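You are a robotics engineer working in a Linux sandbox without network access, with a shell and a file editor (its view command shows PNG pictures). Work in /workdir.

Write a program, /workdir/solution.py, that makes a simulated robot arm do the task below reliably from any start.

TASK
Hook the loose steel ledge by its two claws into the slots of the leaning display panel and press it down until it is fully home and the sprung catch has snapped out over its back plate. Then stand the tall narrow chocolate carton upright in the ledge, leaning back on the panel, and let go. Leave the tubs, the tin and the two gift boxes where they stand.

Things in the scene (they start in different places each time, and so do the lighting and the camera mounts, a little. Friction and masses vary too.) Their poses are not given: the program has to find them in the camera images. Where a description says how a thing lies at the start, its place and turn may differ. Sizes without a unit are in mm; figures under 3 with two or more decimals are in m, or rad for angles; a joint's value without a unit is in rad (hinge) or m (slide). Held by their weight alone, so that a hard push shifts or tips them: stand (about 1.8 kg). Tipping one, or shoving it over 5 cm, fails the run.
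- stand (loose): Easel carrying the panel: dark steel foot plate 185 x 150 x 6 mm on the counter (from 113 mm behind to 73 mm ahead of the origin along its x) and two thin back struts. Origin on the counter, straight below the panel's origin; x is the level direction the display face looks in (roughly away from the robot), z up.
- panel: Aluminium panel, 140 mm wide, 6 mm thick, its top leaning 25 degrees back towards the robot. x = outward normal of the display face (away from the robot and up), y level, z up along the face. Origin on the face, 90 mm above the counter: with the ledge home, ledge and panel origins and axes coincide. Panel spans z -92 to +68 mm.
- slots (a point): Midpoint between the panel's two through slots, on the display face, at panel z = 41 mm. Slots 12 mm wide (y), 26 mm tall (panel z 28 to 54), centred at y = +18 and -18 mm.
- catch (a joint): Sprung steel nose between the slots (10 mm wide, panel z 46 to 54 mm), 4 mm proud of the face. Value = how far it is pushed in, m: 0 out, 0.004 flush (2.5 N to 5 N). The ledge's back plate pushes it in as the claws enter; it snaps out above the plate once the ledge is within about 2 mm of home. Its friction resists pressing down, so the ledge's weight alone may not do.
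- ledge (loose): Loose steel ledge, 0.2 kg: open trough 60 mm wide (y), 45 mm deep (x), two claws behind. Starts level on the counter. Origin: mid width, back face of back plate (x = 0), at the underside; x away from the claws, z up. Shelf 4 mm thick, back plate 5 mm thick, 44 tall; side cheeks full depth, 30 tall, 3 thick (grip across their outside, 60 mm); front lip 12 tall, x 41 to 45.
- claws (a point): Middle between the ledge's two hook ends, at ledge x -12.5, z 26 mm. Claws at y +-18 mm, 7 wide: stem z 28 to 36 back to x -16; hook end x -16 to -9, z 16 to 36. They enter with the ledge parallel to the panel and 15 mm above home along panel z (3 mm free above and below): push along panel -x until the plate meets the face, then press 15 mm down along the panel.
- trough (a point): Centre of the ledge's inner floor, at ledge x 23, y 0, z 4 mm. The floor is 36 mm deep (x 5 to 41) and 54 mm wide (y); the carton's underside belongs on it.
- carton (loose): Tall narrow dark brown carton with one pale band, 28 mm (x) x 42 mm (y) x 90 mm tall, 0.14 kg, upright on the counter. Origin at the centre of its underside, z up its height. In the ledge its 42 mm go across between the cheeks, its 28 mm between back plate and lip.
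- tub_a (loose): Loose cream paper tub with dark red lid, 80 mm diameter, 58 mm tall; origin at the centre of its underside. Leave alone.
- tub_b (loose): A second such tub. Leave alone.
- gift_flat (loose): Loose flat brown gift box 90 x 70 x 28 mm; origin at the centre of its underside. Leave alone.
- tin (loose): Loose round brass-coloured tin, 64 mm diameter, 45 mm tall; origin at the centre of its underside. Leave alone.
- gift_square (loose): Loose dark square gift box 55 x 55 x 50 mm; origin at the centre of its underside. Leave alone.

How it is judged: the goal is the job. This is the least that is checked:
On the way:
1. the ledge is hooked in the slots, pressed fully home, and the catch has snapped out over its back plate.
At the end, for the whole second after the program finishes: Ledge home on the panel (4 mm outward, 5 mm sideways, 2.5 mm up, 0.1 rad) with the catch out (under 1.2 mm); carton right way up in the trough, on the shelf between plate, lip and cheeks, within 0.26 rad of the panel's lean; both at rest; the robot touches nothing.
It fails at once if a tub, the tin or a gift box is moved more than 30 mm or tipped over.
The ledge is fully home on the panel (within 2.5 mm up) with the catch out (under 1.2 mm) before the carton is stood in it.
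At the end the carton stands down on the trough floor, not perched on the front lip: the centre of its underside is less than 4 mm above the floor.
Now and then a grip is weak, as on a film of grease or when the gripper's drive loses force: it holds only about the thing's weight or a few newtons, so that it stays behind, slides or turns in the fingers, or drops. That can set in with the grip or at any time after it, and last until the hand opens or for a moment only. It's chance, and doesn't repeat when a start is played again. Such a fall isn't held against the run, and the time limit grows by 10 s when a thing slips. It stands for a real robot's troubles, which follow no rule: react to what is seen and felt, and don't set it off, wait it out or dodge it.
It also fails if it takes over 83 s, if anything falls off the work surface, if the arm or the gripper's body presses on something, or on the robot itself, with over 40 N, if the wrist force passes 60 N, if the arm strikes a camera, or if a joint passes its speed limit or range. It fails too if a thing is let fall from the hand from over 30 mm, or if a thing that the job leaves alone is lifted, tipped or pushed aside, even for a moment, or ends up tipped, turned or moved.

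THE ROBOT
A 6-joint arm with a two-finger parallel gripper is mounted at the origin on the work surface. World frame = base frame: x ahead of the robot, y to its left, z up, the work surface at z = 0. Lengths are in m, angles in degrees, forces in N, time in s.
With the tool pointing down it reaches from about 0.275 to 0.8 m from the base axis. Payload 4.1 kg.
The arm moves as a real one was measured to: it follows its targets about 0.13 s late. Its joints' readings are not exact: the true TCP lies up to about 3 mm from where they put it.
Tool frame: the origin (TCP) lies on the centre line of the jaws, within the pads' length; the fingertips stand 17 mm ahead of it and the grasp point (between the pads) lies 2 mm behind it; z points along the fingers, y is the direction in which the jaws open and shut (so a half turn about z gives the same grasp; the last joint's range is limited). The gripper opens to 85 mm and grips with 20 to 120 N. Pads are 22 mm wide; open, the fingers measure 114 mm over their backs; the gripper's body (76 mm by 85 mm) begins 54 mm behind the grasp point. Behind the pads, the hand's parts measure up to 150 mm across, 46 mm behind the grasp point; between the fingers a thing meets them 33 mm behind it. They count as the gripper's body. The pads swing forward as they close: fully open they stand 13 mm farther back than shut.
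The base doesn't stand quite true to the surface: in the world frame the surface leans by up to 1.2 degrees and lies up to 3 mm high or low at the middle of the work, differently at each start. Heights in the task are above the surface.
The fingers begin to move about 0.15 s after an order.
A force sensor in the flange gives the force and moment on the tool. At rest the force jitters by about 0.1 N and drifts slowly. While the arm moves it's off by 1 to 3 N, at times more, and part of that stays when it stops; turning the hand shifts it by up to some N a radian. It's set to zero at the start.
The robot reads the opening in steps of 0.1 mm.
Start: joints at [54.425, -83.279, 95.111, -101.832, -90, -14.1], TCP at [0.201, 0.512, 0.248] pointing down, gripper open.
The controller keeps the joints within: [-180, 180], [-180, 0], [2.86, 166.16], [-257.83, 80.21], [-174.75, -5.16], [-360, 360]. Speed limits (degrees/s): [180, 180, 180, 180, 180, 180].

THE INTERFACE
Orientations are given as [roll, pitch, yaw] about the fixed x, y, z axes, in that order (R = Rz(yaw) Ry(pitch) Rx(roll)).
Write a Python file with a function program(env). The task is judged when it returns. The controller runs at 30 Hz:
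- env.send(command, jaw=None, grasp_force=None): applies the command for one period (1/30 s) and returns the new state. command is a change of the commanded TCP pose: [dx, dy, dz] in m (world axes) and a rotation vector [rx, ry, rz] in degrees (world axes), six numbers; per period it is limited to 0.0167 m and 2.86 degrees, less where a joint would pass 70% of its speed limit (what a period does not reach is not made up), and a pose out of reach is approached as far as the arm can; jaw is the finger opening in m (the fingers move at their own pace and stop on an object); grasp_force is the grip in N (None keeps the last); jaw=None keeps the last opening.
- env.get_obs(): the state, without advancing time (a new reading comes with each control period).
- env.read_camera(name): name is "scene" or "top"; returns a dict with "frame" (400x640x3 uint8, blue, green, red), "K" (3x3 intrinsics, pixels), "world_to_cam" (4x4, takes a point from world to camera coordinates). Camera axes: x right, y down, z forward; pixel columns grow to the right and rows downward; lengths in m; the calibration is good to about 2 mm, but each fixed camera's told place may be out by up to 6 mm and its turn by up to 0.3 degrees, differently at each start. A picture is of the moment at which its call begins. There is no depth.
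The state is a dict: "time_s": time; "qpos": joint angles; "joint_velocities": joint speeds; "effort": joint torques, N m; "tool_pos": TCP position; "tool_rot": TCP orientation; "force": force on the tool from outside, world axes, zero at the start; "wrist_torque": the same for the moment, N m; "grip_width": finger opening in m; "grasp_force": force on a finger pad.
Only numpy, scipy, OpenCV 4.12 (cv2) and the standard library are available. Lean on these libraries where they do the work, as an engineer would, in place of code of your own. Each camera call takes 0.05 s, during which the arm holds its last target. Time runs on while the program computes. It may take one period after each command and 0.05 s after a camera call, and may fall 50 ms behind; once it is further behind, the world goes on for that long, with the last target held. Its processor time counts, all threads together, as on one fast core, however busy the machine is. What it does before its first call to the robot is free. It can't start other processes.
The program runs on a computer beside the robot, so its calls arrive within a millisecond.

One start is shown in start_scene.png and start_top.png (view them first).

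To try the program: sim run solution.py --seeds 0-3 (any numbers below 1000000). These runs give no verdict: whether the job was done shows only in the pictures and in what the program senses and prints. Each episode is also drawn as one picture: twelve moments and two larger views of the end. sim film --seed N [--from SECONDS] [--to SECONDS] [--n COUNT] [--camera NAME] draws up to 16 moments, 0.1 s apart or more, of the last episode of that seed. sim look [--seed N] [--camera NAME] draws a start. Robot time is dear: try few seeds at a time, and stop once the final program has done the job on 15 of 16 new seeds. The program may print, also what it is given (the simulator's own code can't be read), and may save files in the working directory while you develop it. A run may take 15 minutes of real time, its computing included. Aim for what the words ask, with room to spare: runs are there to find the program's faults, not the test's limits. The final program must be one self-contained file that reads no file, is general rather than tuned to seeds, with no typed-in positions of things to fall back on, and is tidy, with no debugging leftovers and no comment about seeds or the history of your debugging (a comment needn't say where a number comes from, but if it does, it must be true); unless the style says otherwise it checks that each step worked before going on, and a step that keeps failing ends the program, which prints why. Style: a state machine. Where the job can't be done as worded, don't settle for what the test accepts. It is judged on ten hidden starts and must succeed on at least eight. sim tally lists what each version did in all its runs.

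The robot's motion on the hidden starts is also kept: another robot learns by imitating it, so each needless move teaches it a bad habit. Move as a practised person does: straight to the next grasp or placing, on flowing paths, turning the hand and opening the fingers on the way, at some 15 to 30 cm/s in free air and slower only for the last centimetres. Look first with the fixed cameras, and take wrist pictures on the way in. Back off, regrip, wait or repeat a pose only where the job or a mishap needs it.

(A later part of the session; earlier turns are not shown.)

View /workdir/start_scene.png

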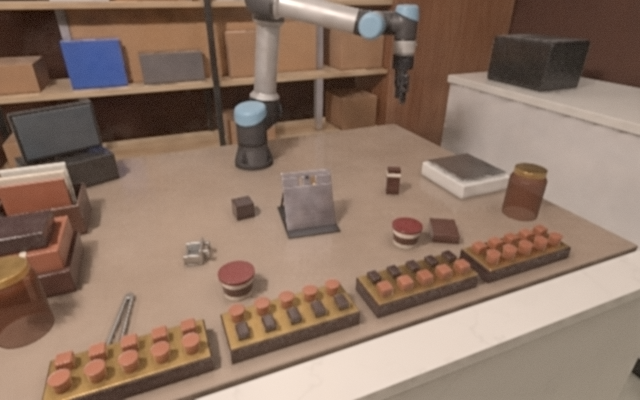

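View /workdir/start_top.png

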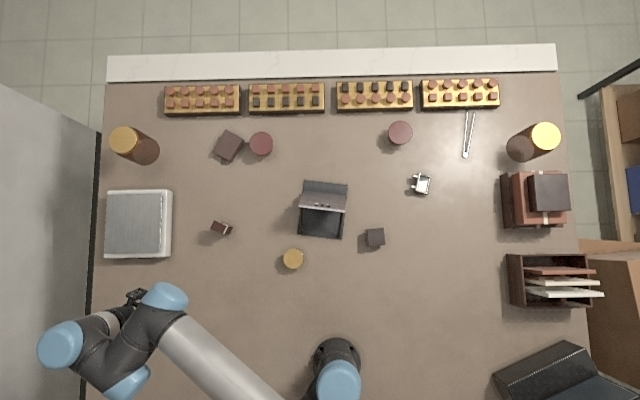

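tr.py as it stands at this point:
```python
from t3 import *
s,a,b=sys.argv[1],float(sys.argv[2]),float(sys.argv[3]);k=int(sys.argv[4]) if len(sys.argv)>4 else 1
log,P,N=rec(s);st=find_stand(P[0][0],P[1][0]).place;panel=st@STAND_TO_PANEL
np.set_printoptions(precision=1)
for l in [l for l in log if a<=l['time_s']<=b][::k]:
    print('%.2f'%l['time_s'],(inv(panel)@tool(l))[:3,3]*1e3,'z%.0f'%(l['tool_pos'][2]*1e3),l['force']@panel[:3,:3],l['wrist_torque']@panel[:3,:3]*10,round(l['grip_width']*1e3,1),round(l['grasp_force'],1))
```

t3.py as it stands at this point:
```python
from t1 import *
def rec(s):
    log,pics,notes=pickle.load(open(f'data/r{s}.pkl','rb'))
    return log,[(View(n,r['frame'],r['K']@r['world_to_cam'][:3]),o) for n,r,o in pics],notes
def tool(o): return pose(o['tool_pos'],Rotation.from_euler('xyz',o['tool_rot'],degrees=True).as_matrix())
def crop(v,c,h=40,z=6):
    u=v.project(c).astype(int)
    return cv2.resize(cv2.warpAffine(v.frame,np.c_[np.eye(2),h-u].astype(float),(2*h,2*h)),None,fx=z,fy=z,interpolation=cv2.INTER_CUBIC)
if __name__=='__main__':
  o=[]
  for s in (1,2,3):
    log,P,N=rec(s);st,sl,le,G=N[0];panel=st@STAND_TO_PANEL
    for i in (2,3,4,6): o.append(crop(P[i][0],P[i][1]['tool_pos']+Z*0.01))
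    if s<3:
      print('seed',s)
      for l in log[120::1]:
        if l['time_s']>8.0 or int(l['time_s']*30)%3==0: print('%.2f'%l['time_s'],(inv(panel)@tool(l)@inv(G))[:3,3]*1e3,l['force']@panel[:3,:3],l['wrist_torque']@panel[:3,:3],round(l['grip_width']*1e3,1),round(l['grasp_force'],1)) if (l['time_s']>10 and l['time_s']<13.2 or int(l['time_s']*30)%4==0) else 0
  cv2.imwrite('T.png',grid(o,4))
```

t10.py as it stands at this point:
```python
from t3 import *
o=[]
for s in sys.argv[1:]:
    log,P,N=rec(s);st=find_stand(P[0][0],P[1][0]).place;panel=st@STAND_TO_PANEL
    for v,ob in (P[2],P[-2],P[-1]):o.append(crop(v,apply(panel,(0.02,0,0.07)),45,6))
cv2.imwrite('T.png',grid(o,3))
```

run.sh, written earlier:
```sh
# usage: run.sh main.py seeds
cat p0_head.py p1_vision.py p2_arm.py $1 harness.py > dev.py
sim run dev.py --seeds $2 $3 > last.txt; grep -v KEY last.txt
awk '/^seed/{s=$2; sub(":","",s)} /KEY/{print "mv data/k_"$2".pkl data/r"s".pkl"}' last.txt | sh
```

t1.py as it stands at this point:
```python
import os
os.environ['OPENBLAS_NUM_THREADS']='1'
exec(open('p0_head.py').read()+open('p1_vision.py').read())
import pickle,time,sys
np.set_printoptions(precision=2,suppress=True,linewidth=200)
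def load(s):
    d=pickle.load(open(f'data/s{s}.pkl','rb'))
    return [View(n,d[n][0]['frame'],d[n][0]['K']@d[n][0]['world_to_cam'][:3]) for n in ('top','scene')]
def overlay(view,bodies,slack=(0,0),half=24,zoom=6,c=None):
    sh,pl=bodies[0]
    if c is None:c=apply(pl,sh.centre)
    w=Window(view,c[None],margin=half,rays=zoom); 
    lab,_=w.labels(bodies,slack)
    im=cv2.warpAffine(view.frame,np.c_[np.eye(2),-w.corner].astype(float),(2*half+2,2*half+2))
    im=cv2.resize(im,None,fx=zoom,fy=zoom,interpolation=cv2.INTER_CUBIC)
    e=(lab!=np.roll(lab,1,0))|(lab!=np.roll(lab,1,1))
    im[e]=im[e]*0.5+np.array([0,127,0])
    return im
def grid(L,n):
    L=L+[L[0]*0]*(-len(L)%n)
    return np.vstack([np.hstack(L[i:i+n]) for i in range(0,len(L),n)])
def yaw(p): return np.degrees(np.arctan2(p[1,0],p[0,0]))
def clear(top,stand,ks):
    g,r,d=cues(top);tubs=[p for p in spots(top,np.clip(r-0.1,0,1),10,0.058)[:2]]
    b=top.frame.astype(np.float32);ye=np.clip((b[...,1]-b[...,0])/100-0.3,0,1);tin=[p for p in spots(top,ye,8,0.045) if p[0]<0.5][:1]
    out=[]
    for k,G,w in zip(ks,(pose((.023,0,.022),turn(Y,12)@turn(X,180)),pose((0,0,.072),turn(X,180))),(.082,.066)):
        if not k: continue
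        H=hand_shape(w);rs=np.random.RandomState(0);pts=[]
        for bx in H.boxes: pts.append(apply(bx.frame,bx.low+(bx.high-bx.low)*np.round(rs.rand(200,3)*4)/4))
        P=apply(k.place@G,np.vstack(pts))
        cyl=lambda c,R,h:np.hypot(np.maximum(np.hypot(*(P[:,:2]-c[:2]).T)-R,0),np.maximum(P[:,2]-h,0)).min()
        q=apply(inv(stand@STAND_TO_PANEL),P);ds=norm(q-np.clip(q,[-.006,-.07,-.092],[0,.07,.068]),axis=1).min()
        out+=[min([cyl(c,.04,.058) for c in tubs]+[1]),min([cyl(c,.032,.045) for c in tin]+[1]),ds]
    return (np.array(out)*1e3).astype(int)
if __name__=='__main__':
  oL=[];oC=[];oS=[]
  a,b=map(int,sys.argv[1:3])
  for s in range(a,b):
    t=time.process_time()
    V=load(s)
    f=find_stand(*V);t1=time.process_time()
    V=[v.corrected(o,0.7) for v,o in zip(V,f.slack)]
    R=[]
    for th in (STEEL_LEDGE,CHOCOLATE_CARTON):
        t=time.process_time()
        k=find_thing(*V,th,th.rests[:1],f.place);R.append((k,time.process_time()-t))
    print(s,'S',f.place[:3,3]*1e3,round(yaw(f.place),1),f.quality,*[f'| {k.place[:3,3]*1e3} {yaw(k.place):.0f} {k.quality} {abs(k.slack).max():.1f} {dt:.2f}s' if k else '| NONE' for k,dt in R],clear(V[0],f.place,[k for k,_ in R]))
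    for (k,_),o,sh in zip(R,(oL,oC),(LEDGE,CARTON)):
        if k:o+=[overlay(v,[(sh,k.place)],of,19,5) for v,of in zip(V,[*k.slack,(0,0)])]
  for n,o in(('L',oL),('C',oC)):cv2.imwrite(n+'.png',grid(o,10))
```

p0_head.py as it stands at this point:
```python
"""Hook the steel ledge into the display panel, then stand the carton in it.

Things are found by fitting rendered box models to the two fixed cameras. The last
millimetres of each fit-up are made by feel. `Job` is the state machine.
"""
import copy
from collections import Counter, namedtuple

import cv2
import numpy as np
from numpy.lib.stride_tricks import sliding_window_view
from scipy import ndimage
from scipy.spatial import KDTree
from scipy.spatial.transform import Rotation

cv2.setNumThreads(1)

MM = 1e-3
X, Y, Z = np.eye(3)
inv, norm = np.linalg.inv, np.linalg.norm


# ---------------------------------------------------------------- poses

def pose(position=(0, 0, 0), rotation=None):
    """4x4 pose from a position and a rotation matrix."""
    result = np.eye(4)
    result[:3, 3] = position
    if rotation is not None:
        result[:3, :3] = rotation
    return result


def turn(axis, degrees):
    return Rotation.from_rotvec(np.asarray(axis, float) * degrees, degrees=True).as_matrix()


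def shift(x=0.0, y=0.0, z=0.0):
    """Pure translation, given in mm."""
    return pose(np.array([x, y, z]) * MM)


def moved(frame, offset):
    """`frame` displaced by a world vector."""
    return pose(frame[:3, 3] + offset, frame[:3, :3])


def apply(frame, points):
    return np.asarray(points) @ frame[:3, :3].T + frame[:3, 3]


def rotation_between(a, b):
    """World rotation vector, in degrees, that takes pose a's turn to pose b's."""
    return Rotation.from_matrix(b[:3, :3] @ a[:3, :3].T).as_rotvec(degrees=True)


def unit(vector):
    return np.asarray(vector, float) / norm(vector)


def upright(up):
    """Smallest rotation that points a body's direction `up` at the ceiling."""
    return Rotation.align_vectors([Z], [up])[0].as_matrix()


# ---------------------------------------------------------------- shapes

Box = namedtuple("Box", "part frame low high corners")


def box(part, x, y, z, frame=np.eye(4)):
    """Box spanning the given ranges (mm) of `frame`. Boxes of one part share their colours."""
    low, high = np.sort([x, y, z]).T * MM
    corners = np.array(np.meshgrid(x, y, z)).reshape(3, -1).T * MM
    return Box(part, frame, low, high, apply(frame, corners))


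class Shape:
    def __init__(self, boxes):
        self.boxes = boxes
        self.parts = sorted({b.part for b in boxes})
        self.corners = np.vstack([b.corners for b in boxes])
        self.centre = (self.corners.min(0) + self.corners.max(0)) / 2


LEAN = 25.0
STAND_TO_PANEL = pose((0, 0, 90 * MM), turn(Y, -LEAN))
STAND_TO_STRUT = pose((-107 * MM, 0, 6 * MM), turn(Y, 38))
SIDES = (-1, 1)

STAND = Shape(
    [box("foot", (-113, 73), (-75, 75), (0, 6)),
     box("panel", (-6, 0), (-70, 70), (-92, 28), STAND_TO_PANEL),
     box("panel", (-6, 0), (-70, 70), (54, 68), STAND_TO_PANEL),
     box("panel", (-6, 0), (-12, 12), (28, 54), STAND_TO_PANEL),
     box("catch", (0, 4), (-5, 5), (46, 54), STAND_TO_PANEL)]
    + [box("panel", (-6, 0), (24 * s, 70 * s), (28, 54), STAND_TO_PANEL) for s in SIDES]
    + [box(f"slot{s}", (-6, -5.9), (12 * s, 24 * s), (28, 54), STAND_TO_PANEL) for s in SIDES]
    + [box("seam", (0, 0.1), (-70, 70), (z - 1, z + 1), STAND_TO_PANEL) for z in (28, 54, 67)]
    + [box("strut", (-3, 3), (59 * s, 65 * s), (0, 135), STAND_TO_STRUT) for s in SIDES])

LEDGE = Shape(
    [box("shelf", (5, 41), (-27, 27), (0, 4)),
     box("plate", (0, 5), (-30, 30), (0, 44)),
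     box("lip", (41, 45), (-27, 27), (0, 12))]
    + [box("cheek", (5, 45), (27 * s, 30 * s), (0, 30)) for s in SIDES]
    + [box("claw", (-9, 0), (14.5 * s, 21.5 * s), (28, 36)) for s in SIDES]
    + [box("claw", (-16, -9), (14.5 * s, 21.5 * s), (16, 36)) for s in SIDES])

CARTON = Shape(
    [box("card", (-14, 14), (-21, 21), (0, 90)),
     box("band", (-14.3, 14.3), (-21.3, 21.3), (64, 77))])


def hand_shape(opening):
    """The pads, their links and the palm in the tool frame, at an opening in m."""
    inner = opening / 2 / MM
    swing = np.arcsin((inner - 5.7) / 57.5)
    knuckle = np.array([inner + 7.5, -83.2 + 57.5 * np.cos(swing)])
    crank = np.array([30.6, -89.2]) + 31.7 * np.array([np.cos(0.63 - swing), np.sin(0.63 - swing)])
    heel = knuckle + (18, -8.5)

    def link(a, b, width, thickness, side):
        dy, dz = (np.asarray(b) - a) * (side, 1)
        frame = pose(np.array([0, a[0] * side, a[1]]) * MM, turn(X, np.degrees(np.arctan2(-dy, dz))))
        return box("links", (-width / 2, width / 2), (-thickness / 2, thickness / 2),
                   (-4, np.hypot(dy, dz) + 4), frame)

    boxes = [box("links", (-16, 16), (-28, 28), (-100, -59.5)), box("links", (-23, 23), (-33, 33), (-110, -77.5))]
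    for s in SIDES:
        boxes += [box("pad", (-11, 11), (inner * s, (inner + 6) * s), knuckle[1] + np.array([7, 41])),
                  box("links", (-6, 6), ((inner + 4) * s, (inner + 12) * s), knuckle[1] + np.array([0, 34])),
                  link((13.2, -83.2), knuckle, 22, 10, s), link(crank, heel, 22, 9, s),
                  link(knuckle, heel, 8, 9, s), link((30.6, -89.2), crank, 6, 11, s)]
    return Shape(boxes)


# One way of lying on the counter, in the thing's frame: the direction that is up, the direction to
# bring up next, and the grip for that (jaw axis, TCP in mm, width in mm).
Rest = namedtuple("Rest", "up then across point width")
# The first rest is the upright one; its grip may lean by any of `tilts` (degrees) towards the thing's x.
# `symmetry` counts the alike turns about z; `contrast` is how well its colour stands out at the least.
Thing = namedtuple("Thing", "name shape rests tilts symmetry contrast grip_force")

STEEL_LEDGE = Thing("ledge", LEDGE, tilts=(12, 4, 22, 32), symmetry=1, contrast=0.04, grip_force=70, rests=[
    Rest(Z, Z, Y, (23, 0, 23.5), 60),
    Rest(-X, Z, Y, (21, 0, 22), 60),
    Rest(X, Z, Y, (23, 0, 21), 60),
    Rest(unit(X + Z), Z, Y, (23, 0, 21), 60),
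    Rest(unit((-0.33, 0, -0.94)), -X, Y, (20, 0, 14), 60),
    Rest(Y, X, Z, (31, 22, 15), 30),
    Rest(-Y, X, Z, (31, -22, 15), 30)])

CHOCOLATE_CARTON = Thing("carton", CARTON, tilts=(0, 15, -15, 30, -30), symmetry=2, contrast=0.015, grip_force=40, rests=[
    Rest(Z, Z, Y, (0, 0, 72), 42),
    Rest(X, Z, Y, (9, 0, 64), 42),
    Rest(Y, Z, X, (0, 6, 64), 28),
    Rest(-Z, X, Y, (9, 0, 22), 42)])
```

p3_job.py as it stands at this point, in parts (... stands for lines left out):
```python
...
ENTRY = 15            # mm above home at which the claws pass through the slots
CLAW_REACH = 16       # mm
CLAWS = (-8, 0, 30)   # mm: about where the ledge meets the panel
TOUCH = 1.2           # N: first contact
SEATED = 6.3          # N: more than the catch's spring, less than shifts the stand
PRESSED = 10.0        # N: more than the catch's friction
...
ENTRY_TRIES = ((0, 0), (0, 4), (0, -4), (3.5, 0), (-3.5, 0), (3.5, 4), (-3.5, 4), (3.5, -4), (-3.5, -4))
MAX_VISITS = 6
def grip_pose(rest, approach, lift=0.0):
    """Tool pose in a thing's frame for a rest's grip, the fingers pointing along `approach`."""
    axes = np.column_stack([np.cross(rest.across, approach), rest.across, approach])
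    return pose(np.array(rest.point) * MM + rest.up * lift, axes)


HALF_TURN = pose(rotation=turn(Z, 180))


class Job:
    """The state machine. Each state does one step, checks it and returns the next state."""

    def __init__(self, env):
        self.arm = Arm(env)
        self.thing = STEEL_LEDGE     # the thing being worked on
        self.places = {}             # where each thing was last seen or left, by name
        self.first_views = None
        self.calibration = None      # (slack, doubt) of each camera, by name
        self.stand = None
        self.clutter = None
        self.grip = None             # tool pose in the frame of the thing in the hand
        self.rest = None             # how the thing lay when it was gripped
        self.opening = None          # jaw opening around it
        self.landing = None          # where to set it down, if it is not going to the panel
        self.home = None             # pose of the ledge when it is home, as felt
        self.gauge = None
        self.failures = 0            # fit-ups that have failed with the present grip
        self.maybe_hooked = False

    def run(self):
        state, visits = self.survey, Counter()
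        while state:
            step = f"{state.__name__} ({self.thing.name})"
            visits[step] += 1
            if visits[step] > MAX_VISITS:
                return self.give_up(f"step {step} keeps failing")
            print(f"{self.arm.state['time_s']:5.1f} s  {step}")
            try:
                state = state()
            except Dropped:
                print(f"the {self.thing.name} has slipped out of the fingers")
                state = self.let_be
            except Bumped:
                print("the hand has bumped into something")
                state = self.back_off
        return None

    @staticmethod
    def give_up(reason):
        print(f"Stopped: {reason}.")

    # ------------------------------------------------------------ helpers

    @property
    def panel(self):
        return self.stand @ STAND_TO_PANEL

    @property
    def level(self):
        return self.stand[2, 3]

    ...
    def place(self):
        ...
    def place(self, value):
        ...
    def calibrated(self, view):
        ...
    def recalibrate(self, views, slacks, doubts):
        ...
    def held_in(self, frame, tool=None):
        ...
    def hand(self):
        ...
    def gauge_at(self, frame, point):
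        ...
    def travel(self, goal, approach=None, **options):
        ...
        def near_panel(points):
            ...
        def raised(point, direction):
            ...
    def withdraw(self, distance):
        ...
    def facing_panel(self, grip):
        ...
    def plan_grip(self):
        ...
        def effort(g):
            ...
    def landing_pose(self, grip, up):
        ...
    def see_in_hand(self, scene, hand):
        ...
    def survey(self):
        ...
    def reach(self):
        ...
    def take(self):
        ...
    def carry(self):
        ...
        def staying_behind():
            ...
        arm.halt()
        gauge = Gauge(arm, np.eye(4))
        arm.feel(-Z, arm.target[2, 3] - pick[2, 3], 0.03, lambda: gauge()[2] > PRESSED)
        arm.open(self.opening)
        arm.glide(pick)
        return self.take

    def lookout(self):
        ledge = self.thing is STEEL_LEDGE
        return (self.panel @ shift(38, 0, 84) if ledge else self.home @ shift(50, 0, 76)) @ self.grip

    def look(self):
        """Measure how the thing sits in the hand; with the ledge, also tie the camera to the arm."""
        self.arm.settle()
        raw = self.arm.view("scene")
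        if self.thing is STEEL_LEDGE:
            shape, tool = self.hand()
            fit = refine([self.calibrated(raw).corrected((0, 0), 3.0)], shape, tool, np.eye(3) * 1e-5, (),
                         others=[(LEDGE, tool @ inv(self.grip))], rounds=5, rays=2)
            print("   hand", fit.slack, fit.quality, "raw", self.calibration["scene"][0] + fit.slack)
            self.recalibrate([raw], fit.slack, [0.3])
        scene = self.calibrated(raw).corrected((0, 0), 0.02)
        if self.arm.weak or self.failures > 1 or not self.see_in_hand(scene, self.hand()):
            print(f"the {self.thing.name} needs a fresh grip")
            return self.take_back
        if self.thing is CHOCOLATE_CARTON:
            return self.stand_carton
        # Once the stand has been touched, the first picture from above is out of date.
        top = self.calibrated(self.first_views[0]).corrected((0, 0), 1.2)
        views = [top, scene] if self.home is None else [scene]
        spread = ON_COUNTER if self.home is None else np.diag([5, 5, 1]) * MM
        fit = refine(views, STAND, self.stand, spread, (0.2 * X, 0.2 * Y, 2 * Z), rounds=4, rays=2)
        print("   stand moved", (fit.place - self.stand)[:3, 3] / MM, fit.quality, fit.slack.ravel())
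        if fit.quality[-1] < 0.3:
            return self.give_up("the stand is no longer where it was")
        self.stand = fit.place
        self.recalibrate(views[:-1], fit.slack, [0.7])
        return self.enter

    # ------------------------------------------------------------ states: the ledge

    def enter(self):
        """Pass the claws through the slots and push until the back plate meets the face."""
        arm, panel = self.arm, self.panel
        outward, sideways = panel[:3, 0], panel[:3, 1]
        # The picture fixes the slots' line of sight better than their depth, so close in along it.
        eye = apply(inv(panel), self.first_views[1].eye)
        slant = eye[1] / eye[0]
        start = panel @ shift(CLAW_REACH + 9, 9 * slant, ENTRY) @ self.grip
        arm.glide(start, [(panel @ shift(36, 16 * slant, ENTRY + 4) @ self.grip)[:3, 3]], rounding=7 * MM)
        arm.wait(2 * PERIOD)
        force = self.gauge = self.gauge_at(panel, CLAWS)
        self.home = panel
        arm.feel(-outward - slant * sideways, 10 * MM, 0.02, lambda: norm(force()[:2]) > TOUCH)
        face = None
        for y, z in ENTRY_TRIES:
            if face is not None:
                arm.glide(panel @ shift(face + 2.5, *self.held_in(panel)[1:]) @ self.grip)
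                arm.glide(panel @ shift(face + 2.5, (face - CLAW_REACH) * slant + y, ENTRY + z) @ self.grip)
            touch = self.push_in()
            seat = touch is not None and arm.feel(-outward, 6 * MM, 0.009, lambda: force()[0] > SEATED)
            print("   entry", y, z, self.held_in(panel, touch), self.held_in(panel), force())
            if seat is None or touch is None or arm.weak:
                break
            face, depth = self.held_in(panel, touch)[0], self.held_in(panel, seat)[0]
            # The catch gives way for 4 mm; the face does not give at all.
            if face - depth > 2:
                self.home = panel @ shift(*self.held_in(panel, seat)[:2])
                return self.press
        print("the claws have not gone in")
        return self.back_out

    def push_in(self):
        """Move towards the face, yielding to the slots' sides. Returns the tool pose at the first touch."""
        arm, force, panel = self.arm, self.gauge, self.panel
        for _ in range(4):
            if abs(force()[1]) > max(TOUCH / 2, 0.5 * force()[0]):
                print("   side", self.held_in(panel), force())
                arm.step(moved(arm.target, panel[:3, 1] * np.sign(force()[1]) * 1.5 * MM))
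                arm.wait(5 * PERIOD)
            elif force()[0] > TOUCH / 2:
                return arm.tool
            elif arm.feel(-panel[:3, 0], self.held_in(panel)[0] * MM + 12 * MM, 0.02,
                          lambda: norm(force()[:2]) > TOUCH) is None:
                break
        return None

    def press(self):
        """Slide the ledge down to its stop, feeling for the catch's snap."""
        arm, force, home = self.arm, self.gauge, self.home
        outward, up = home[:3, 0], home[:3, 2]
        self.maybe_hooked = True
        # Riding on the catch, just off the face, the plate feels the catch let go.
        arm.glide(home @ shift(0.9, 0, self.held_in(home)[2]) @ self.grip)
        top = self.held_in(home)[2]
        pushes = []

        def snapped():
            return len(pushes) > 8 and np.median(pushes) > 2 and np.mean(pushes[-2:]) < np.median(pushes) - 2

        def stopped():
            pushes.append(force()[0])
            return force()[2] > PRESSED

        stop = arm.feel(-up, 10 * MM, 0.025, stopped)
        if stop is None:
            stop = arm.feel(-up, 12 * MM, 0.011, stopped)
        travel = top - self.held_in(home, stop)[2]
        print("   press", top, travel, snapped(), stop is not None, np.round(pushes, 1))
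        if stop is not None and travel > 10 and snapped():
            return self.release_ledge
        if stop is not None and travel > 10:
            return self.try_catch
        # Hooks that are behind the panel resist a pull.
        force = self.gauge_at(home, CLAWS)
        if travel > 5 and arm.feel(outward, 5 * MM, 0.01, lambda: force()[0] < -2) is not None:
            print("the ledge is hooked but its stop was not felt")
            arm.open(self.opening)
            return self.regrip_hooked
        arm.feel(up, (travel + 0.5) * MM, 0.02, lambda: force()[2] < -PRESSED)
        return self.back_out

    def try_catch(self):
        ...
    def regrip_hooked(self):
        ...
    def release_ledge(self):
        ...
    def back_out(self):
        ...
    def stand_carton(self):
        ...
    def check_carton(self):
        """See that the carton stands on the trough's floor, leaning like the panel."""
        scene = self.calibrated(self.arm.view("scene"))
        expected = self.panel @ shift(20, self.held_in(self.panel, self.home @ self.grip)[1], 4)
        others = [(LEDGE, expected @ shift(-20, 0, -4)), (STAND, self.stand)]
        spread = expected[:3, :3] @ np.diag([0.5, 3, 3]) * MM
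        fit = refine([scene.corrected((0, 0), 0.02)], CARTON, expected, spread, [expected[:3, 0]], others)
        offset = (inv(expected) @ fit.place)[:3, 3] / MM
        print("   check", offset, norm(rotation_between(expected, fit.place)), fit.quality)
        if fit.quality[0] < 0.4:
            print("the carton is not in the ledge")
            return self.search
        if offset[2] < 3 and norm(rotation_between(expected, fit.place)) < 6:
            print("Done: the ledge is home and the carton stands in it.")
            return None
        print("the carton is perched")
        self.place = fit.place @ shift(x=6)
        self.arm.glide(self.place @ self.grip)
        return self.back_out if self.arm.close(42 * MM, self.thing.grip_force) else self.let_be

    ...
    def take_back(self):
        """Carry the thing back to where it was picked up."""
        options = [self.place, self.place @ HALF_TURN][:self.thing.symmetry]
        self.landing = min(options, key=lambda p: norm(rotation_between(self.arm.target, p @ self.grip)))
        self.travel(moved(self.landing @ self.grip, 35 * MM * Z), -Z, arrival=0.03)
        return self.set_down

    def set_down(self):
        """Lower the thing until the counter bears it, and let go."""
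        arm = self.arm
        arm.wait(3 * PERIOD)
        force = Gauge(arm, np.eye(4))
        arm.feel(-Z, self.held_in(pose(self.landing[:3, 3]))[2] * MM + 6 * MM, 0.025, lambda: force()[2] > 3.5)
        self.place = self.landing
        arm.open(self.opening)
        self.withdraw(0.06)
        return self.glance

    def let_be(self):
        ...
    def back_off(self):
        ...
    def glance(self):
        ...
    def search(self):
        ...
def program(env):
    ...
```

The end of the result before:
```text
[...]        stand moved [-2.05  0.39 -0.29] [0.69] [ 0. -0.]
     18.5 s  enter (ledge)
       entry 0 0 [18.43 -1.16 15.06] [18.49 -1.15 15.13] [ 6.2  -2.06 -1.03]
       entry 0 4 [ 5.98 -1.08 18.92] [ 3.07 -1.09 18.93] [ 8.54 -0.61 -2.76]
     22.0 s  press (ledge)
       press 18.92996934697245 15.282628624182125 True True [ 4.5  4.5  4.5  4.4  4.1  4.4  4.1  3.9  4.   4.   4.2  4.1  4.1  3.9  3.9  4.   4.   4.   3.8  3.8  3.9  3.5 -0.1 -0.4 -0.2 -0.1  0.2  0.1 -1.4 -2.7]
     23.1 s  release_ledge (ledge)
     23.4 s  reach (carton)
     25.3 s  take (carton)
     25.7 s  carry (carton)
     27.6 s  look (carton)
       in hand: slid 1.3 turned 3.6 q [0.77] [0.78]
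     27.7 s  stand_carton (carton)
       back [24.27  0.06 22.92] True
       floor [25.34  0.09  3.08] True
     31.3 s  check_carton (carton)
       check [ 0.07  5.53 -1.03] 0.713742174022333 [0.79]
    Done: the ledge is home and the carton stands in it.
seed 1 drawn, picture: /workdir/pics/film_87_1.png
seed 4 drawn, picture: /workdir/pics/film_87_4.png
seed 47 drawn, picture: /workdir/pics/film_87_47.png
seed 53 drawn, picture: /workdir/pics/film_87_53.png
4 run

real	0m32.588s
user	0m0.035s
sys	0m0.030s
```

```bash
cd /workdir; python3 tr.py 53 7.0 8.2; python3 tr.py 53 11.8 14.2 4;  cat > t10.py <<'E'
from t3 import *
o=[]
for s in sys.argv[1:]:
    log,P,N=rec(s);st=find_stand(P[0][0],P[1][0]).place;panel=st@STAND_TO_PANEL
    for v,ob in P[2:]:
        if v.name=='scene':o.append(crop(v,apply(panel,(0.02,0,0.09)),50,5))
cv2.imwrite('T.png',grid(o,3))
E
python3 t10.py 53 1
```

View /workdir/T.png

```text
7.02 [48.4  0.  35. ] z144 [ 2.4 -1.4 -2.6] [-0.2  5.3 -1.1] 58.5 76.5
7.05 [47.7  0.4 35. ] z144 [ 2.3 -0.8 -3. ] [-0.2  5.3 -1. ] 58.5 76.5
7.08 [47.1  0.7 35. ] z143 [ 2.1 -1.  -3. ] [-0.3  5.3 -1. ] 58.5 76.5
7.12 [46.4  1.  35. ] z143 [ 2.2 -0.8 -2.2] [-0.2  5.2 -0.9] 58.5 76.5
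7.15 [45.8  1.3 35. ] z143 [ 1.6 -0.8 -1.7] [-0.   5.2 -0.9] 58.5 76.5
7.18 [45.1  1.6 35. ] z143 [ 2.2 -1.  -2.2] [-0.2  5.3 -0.8] 58.5 76.5
7.22 [44.4  2.  35. ] z142 [ 2.  -1.1 -1.3] [-0.2  5.2 -0.8] 58.5 76.5
7.25 [43.8  2.3 35. ] z142 [ 2.8 -2.4 -2.5] [-2.4  0.5  0.4] 58.5 76.5
7.28 [43.4  2.4 35.1] z142 [ 3.5 -2.1 -1.4] [-0.6  1.8 -0.7] 58.5 76.5
7.32 [43.   2.6 35.1] z142 [ 1.6 -1.   1.6] [ 0.4  9.4 -1. ] 58.5 76.7
7.35 [43.   2.6 35.1] z142 [ 0.2 -0.3  2.5] [ 2.7 12.9 -1.9] 58.5 76.9
7.38 [43.   2.5 35. ] z142 [0.1 0.7 2.8] [ 4.3 13.7 -2.5] 58.5 76.9
7.42 [43.   2.5 35. ] z142 [0.8 0.4 3.2] [ 5.2 12.7 -2.8] 58.5 77.0
7.45 [42.9  2.5 35. ] z142 [1.6 1.6 3.4] [ 6.  10.3 -3.1] 58.5 77.1
7.48 [42.8  2.4 35. ] z142 [3.1 1.8 3.4] [ 6.6  7.1 -3.3] 58.5 77.1
7.52 [42.7  2.4 35.1] z142 [3.8 0.9 3.4] [ 4.4  4.5 -2.4] 58.5 77.1
7.55 [42.5  2.3 35.1] z142 [4.6 0.  2.8] [ 2.6  3.5 -1.8] 58.5 77.1
7.58 [42.3  2.3 35.1] z141 [ 4.6 -0.5  3.1] [ 1.5  3.2 -1.4] 58.5 77.1
7.62 [42.1  2.2 35.2] z141 [ 5.1 -0.6  3.7] [ 1.1  3.2 -1.4] 58.5 77.1
7.65 [41.8  2.2 35.2] z141 [ 5.2 -0.6  3.9] [ 0.8  3.1 -1.3] 58.5 77.1
7.68 [41.5  2.2 35.2] z141 [ 5.1 -0.3  4.5] [ 0.8  3.2 -1.2] 58.5 77.1
7.72 [41.2  2.2 35.2] z141 [ 4.9 -0.5  3.4] [ 0.7  3.3 -1.1] 58.5 77.2
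7.75 [40.9  2.1 35.2] z141 [ 4.9 -0.5  3.4] [ 0.4  3.5 -0.9] 58.5 77.2
7.78 [40.6  2.1 35.2] z141 [5.3 0.1 3.5] [ 0.6  3.5 -0.9] 58.5 77.2
7.82 [40.3  2.1 35.2] z141 [4.7 0.1 3.3] [ 0.4  3.7 -0.9] 58.5 77.2
7.85 [40.   2.1 35.2] z141 [ 5.  -0.1  3.9] [ 0.5  3.7 -1. ] 58.5 77.3
7.88 [39.8  2.1 35.2] z140 [ 4.9 -0.4  4.1] [ 0.6  3.8 -1. ] 58.5 77.3
7.92 [39.5  2.1 35.3] z140 [ 4.9 -0.8  3.9] [ 0.6  3.8 -0.9] 58.5 77.3
7.95 [39.2  2.1 35.3] z140 [ 5.1 -0.4  4.2] [ 0.9  3.9 -1. ] 58.5 77.3
7.98 [38.9  2.1 35.3] z140 [ 5.1 -0.   4.8] [ 0.8  4.  -0.9] 58.5 77.3
8.02 [38.6  2.1 35.3] z140 [ 4.9 -0.1  4.3] [ 0.9  3.9 -0.9] 58.5 77.3
8.05 [38.3  2.1 35.3] z140 [ 5.1 -0.4  5.3] [ 0.9  4.  -1. ] 58.5 77.4
8.08 [38.1  2.1 35.3] z140 [5.2 0.5 5. ] [ 0.7  4.  -1. ] 58.5 77.4
8.12 [38.   2.1 35.3] z140 [ 5.4 -0.1  4.8] [ 0.9  4.1 -0.9] 58.5 77.4
8.15 [38.   2.1 35.3] z140 [4.5 0.1 5. ] [ 0.6  5.7 -0.9] 58.5 77.3
8.18 [38.1  2.1 35.2] z140 [1.7 0.2 5. ] [ 0.9 11.8 -0.9] 58.5 77.3
11.80 [111.9 386.5 -56.8] z90 [ 3.  -0.6 -5.4] [-1.4 -4.9 -0.4] 58.5 76.5
11.93 [104.6 386.9 -72.2] z73 [ 2.1 -1.2 -2.5] [-1.5 -4.9 -0.3] 58.5 76.5
12.07 [ 99.8 386.9 -82. ] z62 [ 2.2 -0.3 -3.4] [-1.3 -4.9 -0.3] 58.5 76.5
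12.20 [ 98.  386.9 -85.5] z58 [ 1.8 -1.5 -3.1] [-1.5 -4.8 -0.2] 58.5 76.5
12.33 [ 97.8 387.  -86.3] z57 [ 2.3 -0.9 -2.9] [-1.3 -4.7 -0.3] 58.5 76.5
12.47 [ 96.7 387.  -88.7] z54 [ 2.2 -0.9 -2.8] [-1.3 -4.8 -0.3] 58.5 76.5
12.60 [ 95.2 387.  -91.6] z51 [ 1.7 -1.2 -2.6] [-1.4 -4.7 -0.4] 58.5 76.5
12.73 [ 93.7 387.  -94.6] z48 [ 1.8 -1.1 -2.6] [-1.4 -4.7 -0.3] 58.5 76.5
12.87 [ 92.3 386.9 -97.6] z44 [ 1.7 -0.1 -1.7] [-1.3 -4.7 -0.4] 58.5 76.5
13.00 [  90.8  386.9 -100.6] z41 [ 2.4 -0.7 -2.5] [-1.4 -4.8 -0.3] 58.5 76.5
13.13 [  89.4  386.9 -103.6] z38 [ 2.6 -1.  -1.7] [-1.2 -4.8 -0.4] 58.5 76.5
13.27 [  87.9  386.9 -106.6] z34 [ 2.6 -0.5 -2.9] [-1.3 -4.7 -0.3] 58.5 76.5
13.40 [  86.5  386.9 -109.6] z31 [ 1.1 -1.3 -2.5] [-1.4 -4.6 -0.2] 58.5 76.5
13.53 [  85.   386.9 -112.6] z28 [ 1.7 -0.9 -2.2] [-1.2 -4.7 -0.2] 58.5 76.5
13.67 [  84.   386.9 -115. ] z25 [ 4.8 -3.8 35.4] [-3.5 51.5  4.7] 58.5 80.4
13.80 [  84.1  386.9 -114.7] z25 [ 2.4 -1.6  5. ] [-2.1  7.8  1. ] 58.5 77.4
13.93 [  84.   386.9 -114.8] z25 [ 3.1 -0.5 -1.6] [-1.2 -3.3 -0.3] 73.6 0.0
14.07 [  84.1  386.9 -114.5] z25 [ 1.9 -0.2 -1.6] [-1.1 -3.4 -0.2] 82.0 0.0
14.20 [  87.6  386.6 -109.9] z31 [ 2.2 -1.6 -2.5] [-1.2 -3.4 -0.4] 82.0 0.0
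```

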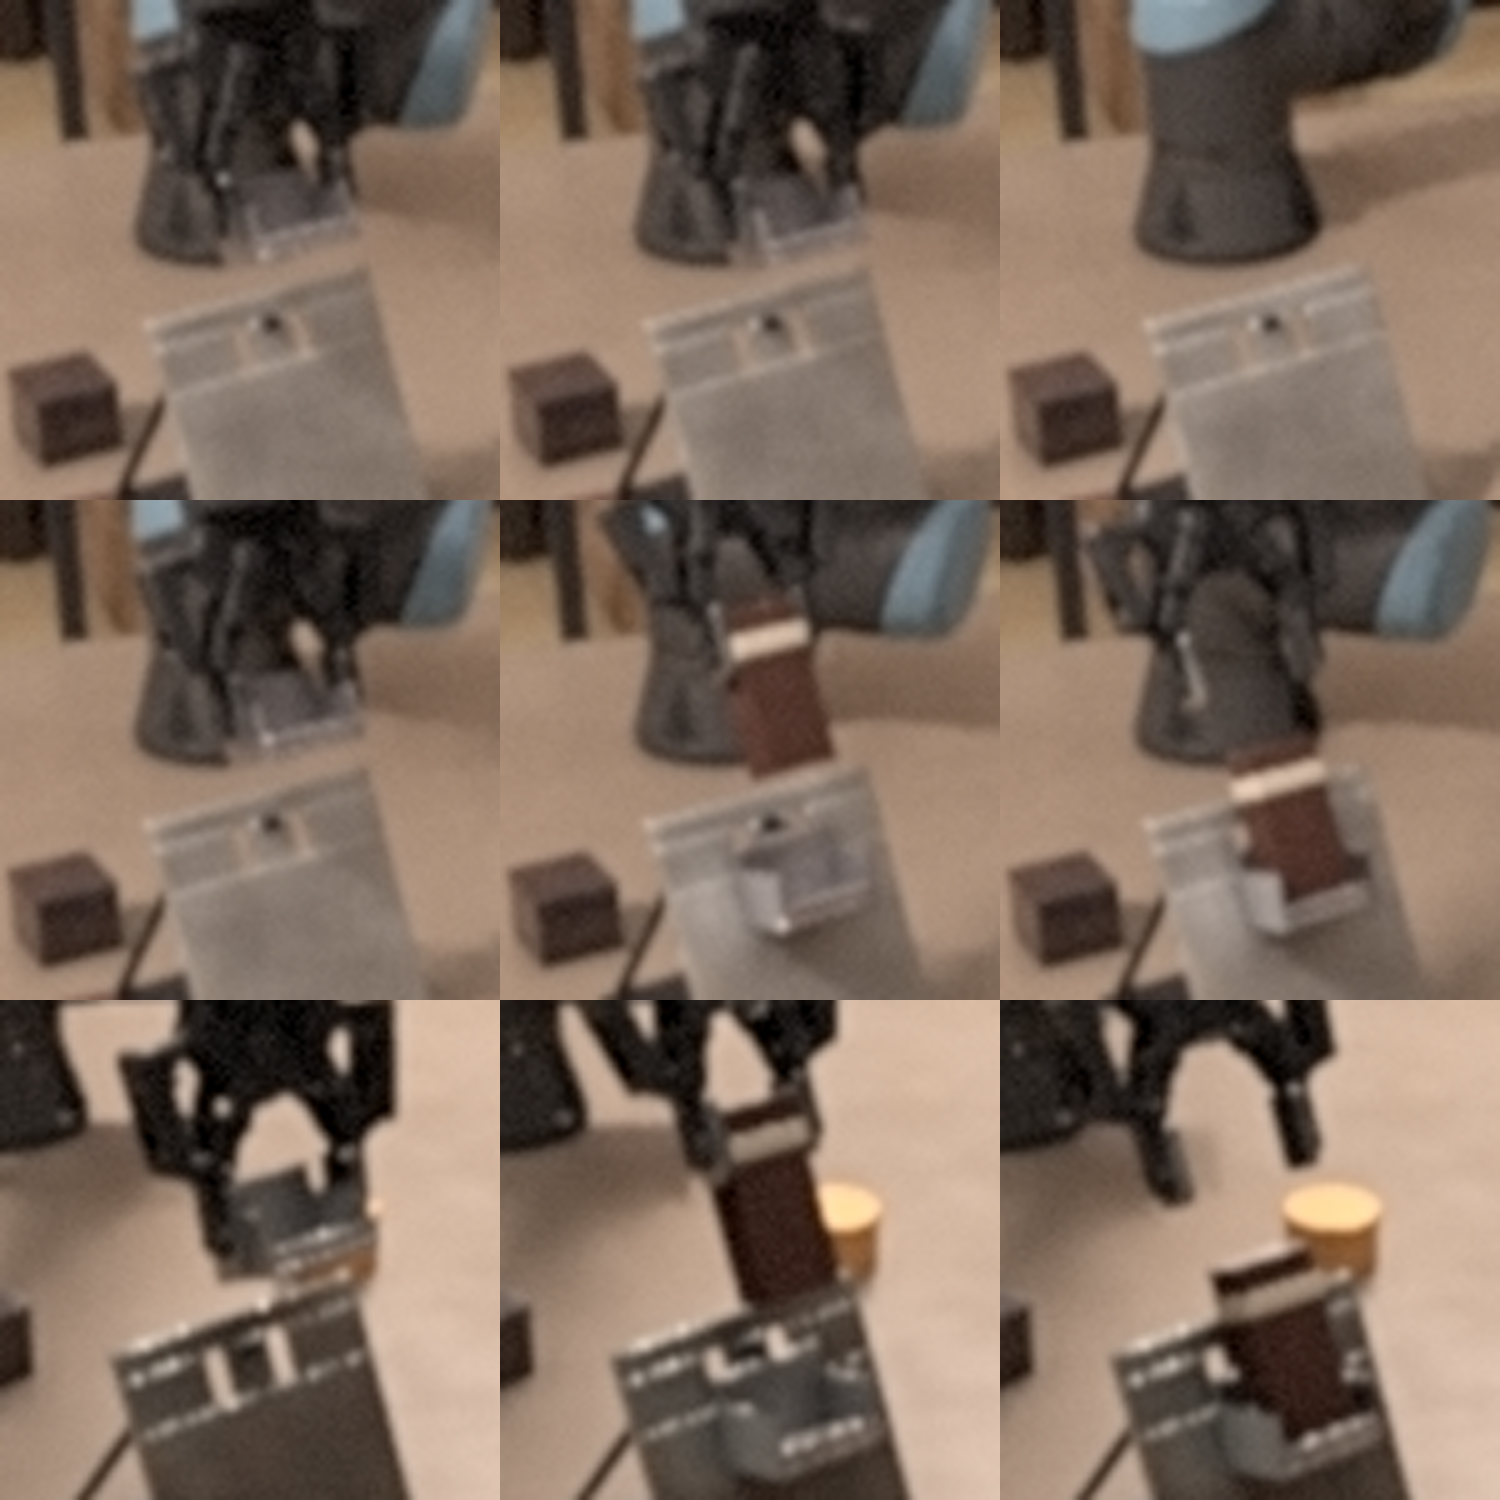

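```bash
cd /workdir; python3 - <<'E'
def sub(s,a,b):
    assert a in s,a
    return s.replace(a,b)
s=open('p0_head.py').read()
s=sub(s,"\n\ndef hand_shape","\nROBOT_BASE = Shape([box(\"base\", (-65, 65), (-65, 65), (0, 230))])\n\n\ndef hand_shape")
open('p0_head.py','w').write(s)
s=open('p3_job.py').read()
a=s.index("    def lookout");b=s.index("    def look(self)")
s=s[:a]+'''    def lookout(self):
        """Tool pose, on the way in, at which the scene camera has a clear background behind the thing."""
        if self.thing is CHOCOLATE_CARTON:
            return self.home @ shift(50, 0, 76) @ self.grip
        above = self.panel @ shift(38, 0, 84) @ self.grip
        fingers = apply(above, [(0, 35 * MM * s, -20 * MM) for s in SIDES])
        if not any(self.first_views[1].covers((ROBOT_BASE, np.eye(4)), finger) for finger in fingers):
            return above
        side = np.sign((inv(self.panel) @ self.place)[1, 3])
        return self.panel @ shift(45, 118 * side + 60 * self.slant, 35) @ self.grip

'''+s[b:]
s=sub(s,'''    @property
    def level(self):''','''    @property
    def slant(self):
        """How far the scene camera's line of sight runs sideways for each mm out of the panel."""
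        eye = apply(inv(self.panel), self.first_views[1].eye)
        return eye[1] / eye[0]

    @property
    def level(self):''')
a=s.index("    def enter(self)");b=s.index("        top = self.held_in(home)[2]")
s=s[:a]+'''    def enter(self):
        """Pass the claws through the slots and push until the back plate meets the face."""
        arm, panel, slant = self.arm, self.panel, self.slant

        def tool_at(x, y, z):
            return panel @ shift(x, y, z) @ self.grip

        # The picture fixes the slots' line of sight better than their depth, so close in along it.
        arm.glide(tool_at(CLAW_REACH + 9, 9 * slant, ENTRY), [tool_at(38, 18 * slant, ENTRY + 4)[:3, 3]],
                  rounding=7 * MM)
        arm.wait(2 * PERIOD)
        force = self.gauge = self.gauge_at(panel, CLAWS)
        self.home = panel
        arm.feel(-panel[:3, 0] - slant * panel[:3, 1], 10 * MM, 0.02, lambda: norm(force()[:2]) > TOUCH)
        face = None
        for y, z in ENTRY_TRIES:
            if face is not None:
                aim = tool_at(face + 2, (face - CLAW_REACH) * slant + y, ENTRY + z)
                arm.glide(aim, [tool_at(face + 3, *self.held_in(panel)[1:])[:3, 3]], rounding=MM / 2)
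            if not self.push_in() or arm.weak:
                break
            # Ease off a little: the sprung catch follows the plate, the bare face does not follow the claws.
            seat = self.held_in(panel)
            arm.glide(tool_at(seat[0] + 0.9, *seat[1:]))
            arm.wait(3 * PERIOD)
            print("   entry", y, z, seat, force())
            if force()[0] > 2:
                self.home = panel @ shift(*seat[:2])
                return self.press
            face = seat[0]
        print("the claws have not gone in")
        return self.back_out

    def push_in(self):
        """Push towards the face, yielding to the slots' edges; true once something stops the ledge."""
        arm, force, axes = self.arm, self.gauge, self.panel[:3, :3]

        def rub():
            """Direction in which a slot's edge pushes, beyond what friction on the face explains."""
            x, y, z = force()
            return np.sign([0, y, z]) * [0, abs(y) > TOUCH + 0.3 * abs(x), abs(z) > 2.5 + 0.7 * abs(x)]

        for _ in range(8):
            if rub().any():
                print("   side", self.held_in(self.panel), force())
                arm.step(moved(arm.target, axes @ rub() * 1.5 * MM))
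                arm.wait(5 * PERIOD)
            elif force()[0] < TOUCH:
                distance = (self.held_in(self.panel)[0] + 12) * MM
                if arm.feel(-axes[:, 0], distance, 0.02, lambda: force()[0] > TOUCH or rub().any()) is None:
                    return False
            elif arm.feel(-axes[:, 0], 7 * MM, 0.009, lambda: force()[0] > SEATED or rub().any()) is None:
                return False
            elif not rub().any():
                return True
        return False

    def press(self):
        """Slide the ledge down to its stop, feeling for the catch to stop pushing on the plate."""
        arm, force, home = self.arm, self.gauge, self.home
        outward, up = home[:3, 0], home[:3, 2]
        self.maybe_hooked = True
'''+s[b:]
s=sub(s,"35 * MM * Z), -Z, arrival=0.03)","25 * MM * Z), -Z)")
s=sub(s,"6 * MM, 0.025, lambda","6 * MM, 0.018, lambda")
s=sub(s,'''        print("   check"''','''        REC[0].notes.append((scene.matrix, expected, fit.place, self.stand))
        print("   check"''')
s=sub(s,", np.round(pushes, 1))",")")
open('p3_job.py','w').write(s)
E
time sh run.sh p3_job.py 6,53,1,60
cat > t11.py <<'E'
from t3 import *
o=[]
for s in sys.argv[1:]:
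    log,P,N=rec(s);m,e,f,st=N[-1];v=P[-1][0];v.matrix=m
    o+=[crop(P[2][0],P[2][1]['tool_pos'],36,6)[:430,:430],overlay(v,[(CARTON,e),(LEDGE,e@shift(-20,0,-4)),(STAND,st)],half=30,zoom=7)[:430,:430],overlay(v,[(CARTON,f)],half=30,zoom=7,c=apply(e,CARTON.centre))[:430,:430]]
cv2.imwrite('T.png',grid(o,3))
E
python3 t11.py 6 53 1 60
```

View /workdir/T.png

```text
seed 6: ran (19.35 s, 0.5 s of it while the program computed)
  peaks (forces smoothed over 0.04 s; joint_speed as a share of its limit): {'wrist_N': 18.94, 'joint_speed': 0.56}
  printed:
      0.0 s  survey (ledge)
      0.1 s  reach (ledge)
      2.6 s  take (ledge)
      3.0 s  carry (ledge)
      5.8 s  look (ledge)
       hand [[-1.03  0.86]] [0.73] raw [[-0.84  0.52]]
       in hand: slid 4.4 turned 5.2 q [0.55] [0.61]
       stand moved [-1.89  3.33  1.32] [0.87 0.73] [ 0.9   0.01  0.   -0.  ]
      5.9 s  enter (ledge)
       entry 0 0 [-0.87  0.21 14.95] [ 3.8   0.15 -2.14]
      9.2 s  press (ledge)
       press 14.953952529334083 13.841835475880856 True True
     10.1 s  release_ledge (ledge)
     10.3 s  reach (carton)
     12.1 s  take (carton)
     12.4 s  carry (carton)
     14.2 s  look (carton)
       in hand: slid 2.1 turned 2.8 q [0.6] [0.6]
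     14.3 s  stand_carton (carton)
       back [21.56  0.02 22.91] True
       floor [22.69  0.06  3.08] True
     18.0 s  check_carton (carton)
       check [ 0.02  4.33 -0.48] 1.2394195026637502 [0.73]
    Done: the ledge is home and the carton stands in it.
seed 53: ran (19.22 s, 0.54 s of it while the program computed)
  peaks (forces smoothed over 0.04 s; joint_speed as a share of its limit): {'wrist_N': 15.77, 'joint_speed': 0.45}
  printed:
      0.0 s  survey (ledge)
      0.1 s  reach (ledge)
      2.7 s  take (ledge)
      3.1 s  carry (ledge)
      5.3 s  look (ledge)
       hand [[-0.86 -0.12]] [0.48] raw [[ 0.75 -0.53]]
       in hand: slid -0.9 turned 1.5 q [0.6] [0.59]
       stand moved [ 0.94  2.6  -0.31] [0.67 0.67] [0.76 0.25 0.   0.  ]
      5.4 s  enter (ledge)
       entry 0 0 [ 4.54  0.56 14.95] [4.4  0.2  0.25]
      8.5 s  press (ledge)
       press 14.964055326445454 15.030686841872726 True True
      9.5 s  release_ledge (ledge)
      9.8 s  reach (carton)
     11.7 s  take (carton)
     12.1 s  carry (carton)
     14.0 s  look (carton)
       in hand: slid 1.3 turned 0.4 q [0.78] [0.78]
     14.1 s  stand_carton (carton)
       back [21.59  0.08 22.92] True
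       floor [22.68  0.09  2.48] True
     17.9 s  check_carton (carton)
       check [ 0.07  5.5  -1.25] 1.0661638496931392 [0.77]
    Done: the ledge is home and the carton stands in it.
seed 1: ran (21.82 s, 0.57 s of it while the program computed)
  peaks (forces smoothed over 0.04 s; joint_speed as a share of its limit): {'wrist_N': 14.38, 'joint_speed': 0.34}
  printed:
      0.0 s  survey (ledge)
      0.1 s  reach (ledge)
      4.7 s  take (ledge)
      5.1 s  carry (ledge)
      7.3 s  look (ledge)
       hand [[-0.12  0.1 ]] [0.5] raw [[-1.24  1.66]]
       in hand: slid 2.0 turned 3.4 q [0.54] [0.54]
       stand moved [-0.08  0.04  0.04] [0.84 0.81] [ 0.02 -0.    0.   -0.  ]
      7.4 s  enter (ledge)
       entry 0 0 [ 0.33  0.63 14.91] [ 4.06 -0.29 -1.56]
     10.6 s  press (ledge)
       press 14.870938993135153 15.200724609129953 True True
     11.6 s  release_ledge (ledge)
     11.8 s  reach (carton)
     14.3 s  take (carton)
     14.7 s  carry (carton)
     17.1 s  look (carton)
       in hand: slid -1.3 turned 1.6 q [0.51] [0.56]
     17.2 s  stand_carton (carton)
       back [29.45  0.06 22.85] True
       floor [30.45  0.03  2.95] True
     20.5 s  check_carton (carton)
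       check [ 0.09  4.8  -2.59] 0.45155331416410704 [0.73]
    Done: the ledge is home and the carton stands in it.
seed 60: stopped at 16.25 s: the force at the wrist passed 60 N (16.25 s, 0.54 s of it while the program computed)
  peaks (forces smoothed over 0.04 s; joint_speed as a share of its limit): {'wrist_N': 60.34, 'joint_speed': 0.44}
  printed:
      0.0 s  survey (ledge)
      0.1 s  reach (ledge)
      4.6 s  take (ledge)
      5.0 s  carry (ledge)
      8.0 s  look (ledge)
       hand [[-0.11  1.02]] [0.66] raw [[0.02 1.07]]
       in hand: slid 0.2 turned 1.1 q [0.48] [0.49]
       stand moved [-1.52  0.92  2.24] [0.8 0.6] [ 0.13 -0.4  -0.   -0.  ]
      8.1 s  enter (ledge)
       side [ 5.96  0.69 14.87] [ 0.63  1.61 -0.07]
       entry 0 0 [-8.83  2.15 14.83] [ 4.09 -0.17 -1.79]
     12.4 s  press (ledge)
       press 14.795259177488962 15.896362719805886 True True
     13.5 s  release_ledge (ledge)
     13.7 s  reach (carton)
    the hand has bumped into something
     16.2 s  back_off (carton)
seed 1 drawn, picture: /workdir/pics/film_91_1.png
seed 6 drawn, picture: /workdir/pics/film_91_6.png
seed 53 drawn, picture: /workdir/pics/film_91_53.png
seed 60 drawn, picture: /workdir/pics/film_91_60.png
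4 run

real	0m24.292s
user	0m0.046s
sys	0m0.018s
Traceback (most recent call last):
  File "/workdir/t11.py", line 4, in <module>
    log,P,N=rec(s);m,e,f,st=N[-1];v=P[-1][0];v.matrix=m
                            ~^^^^
IndexError: list index out of range
```

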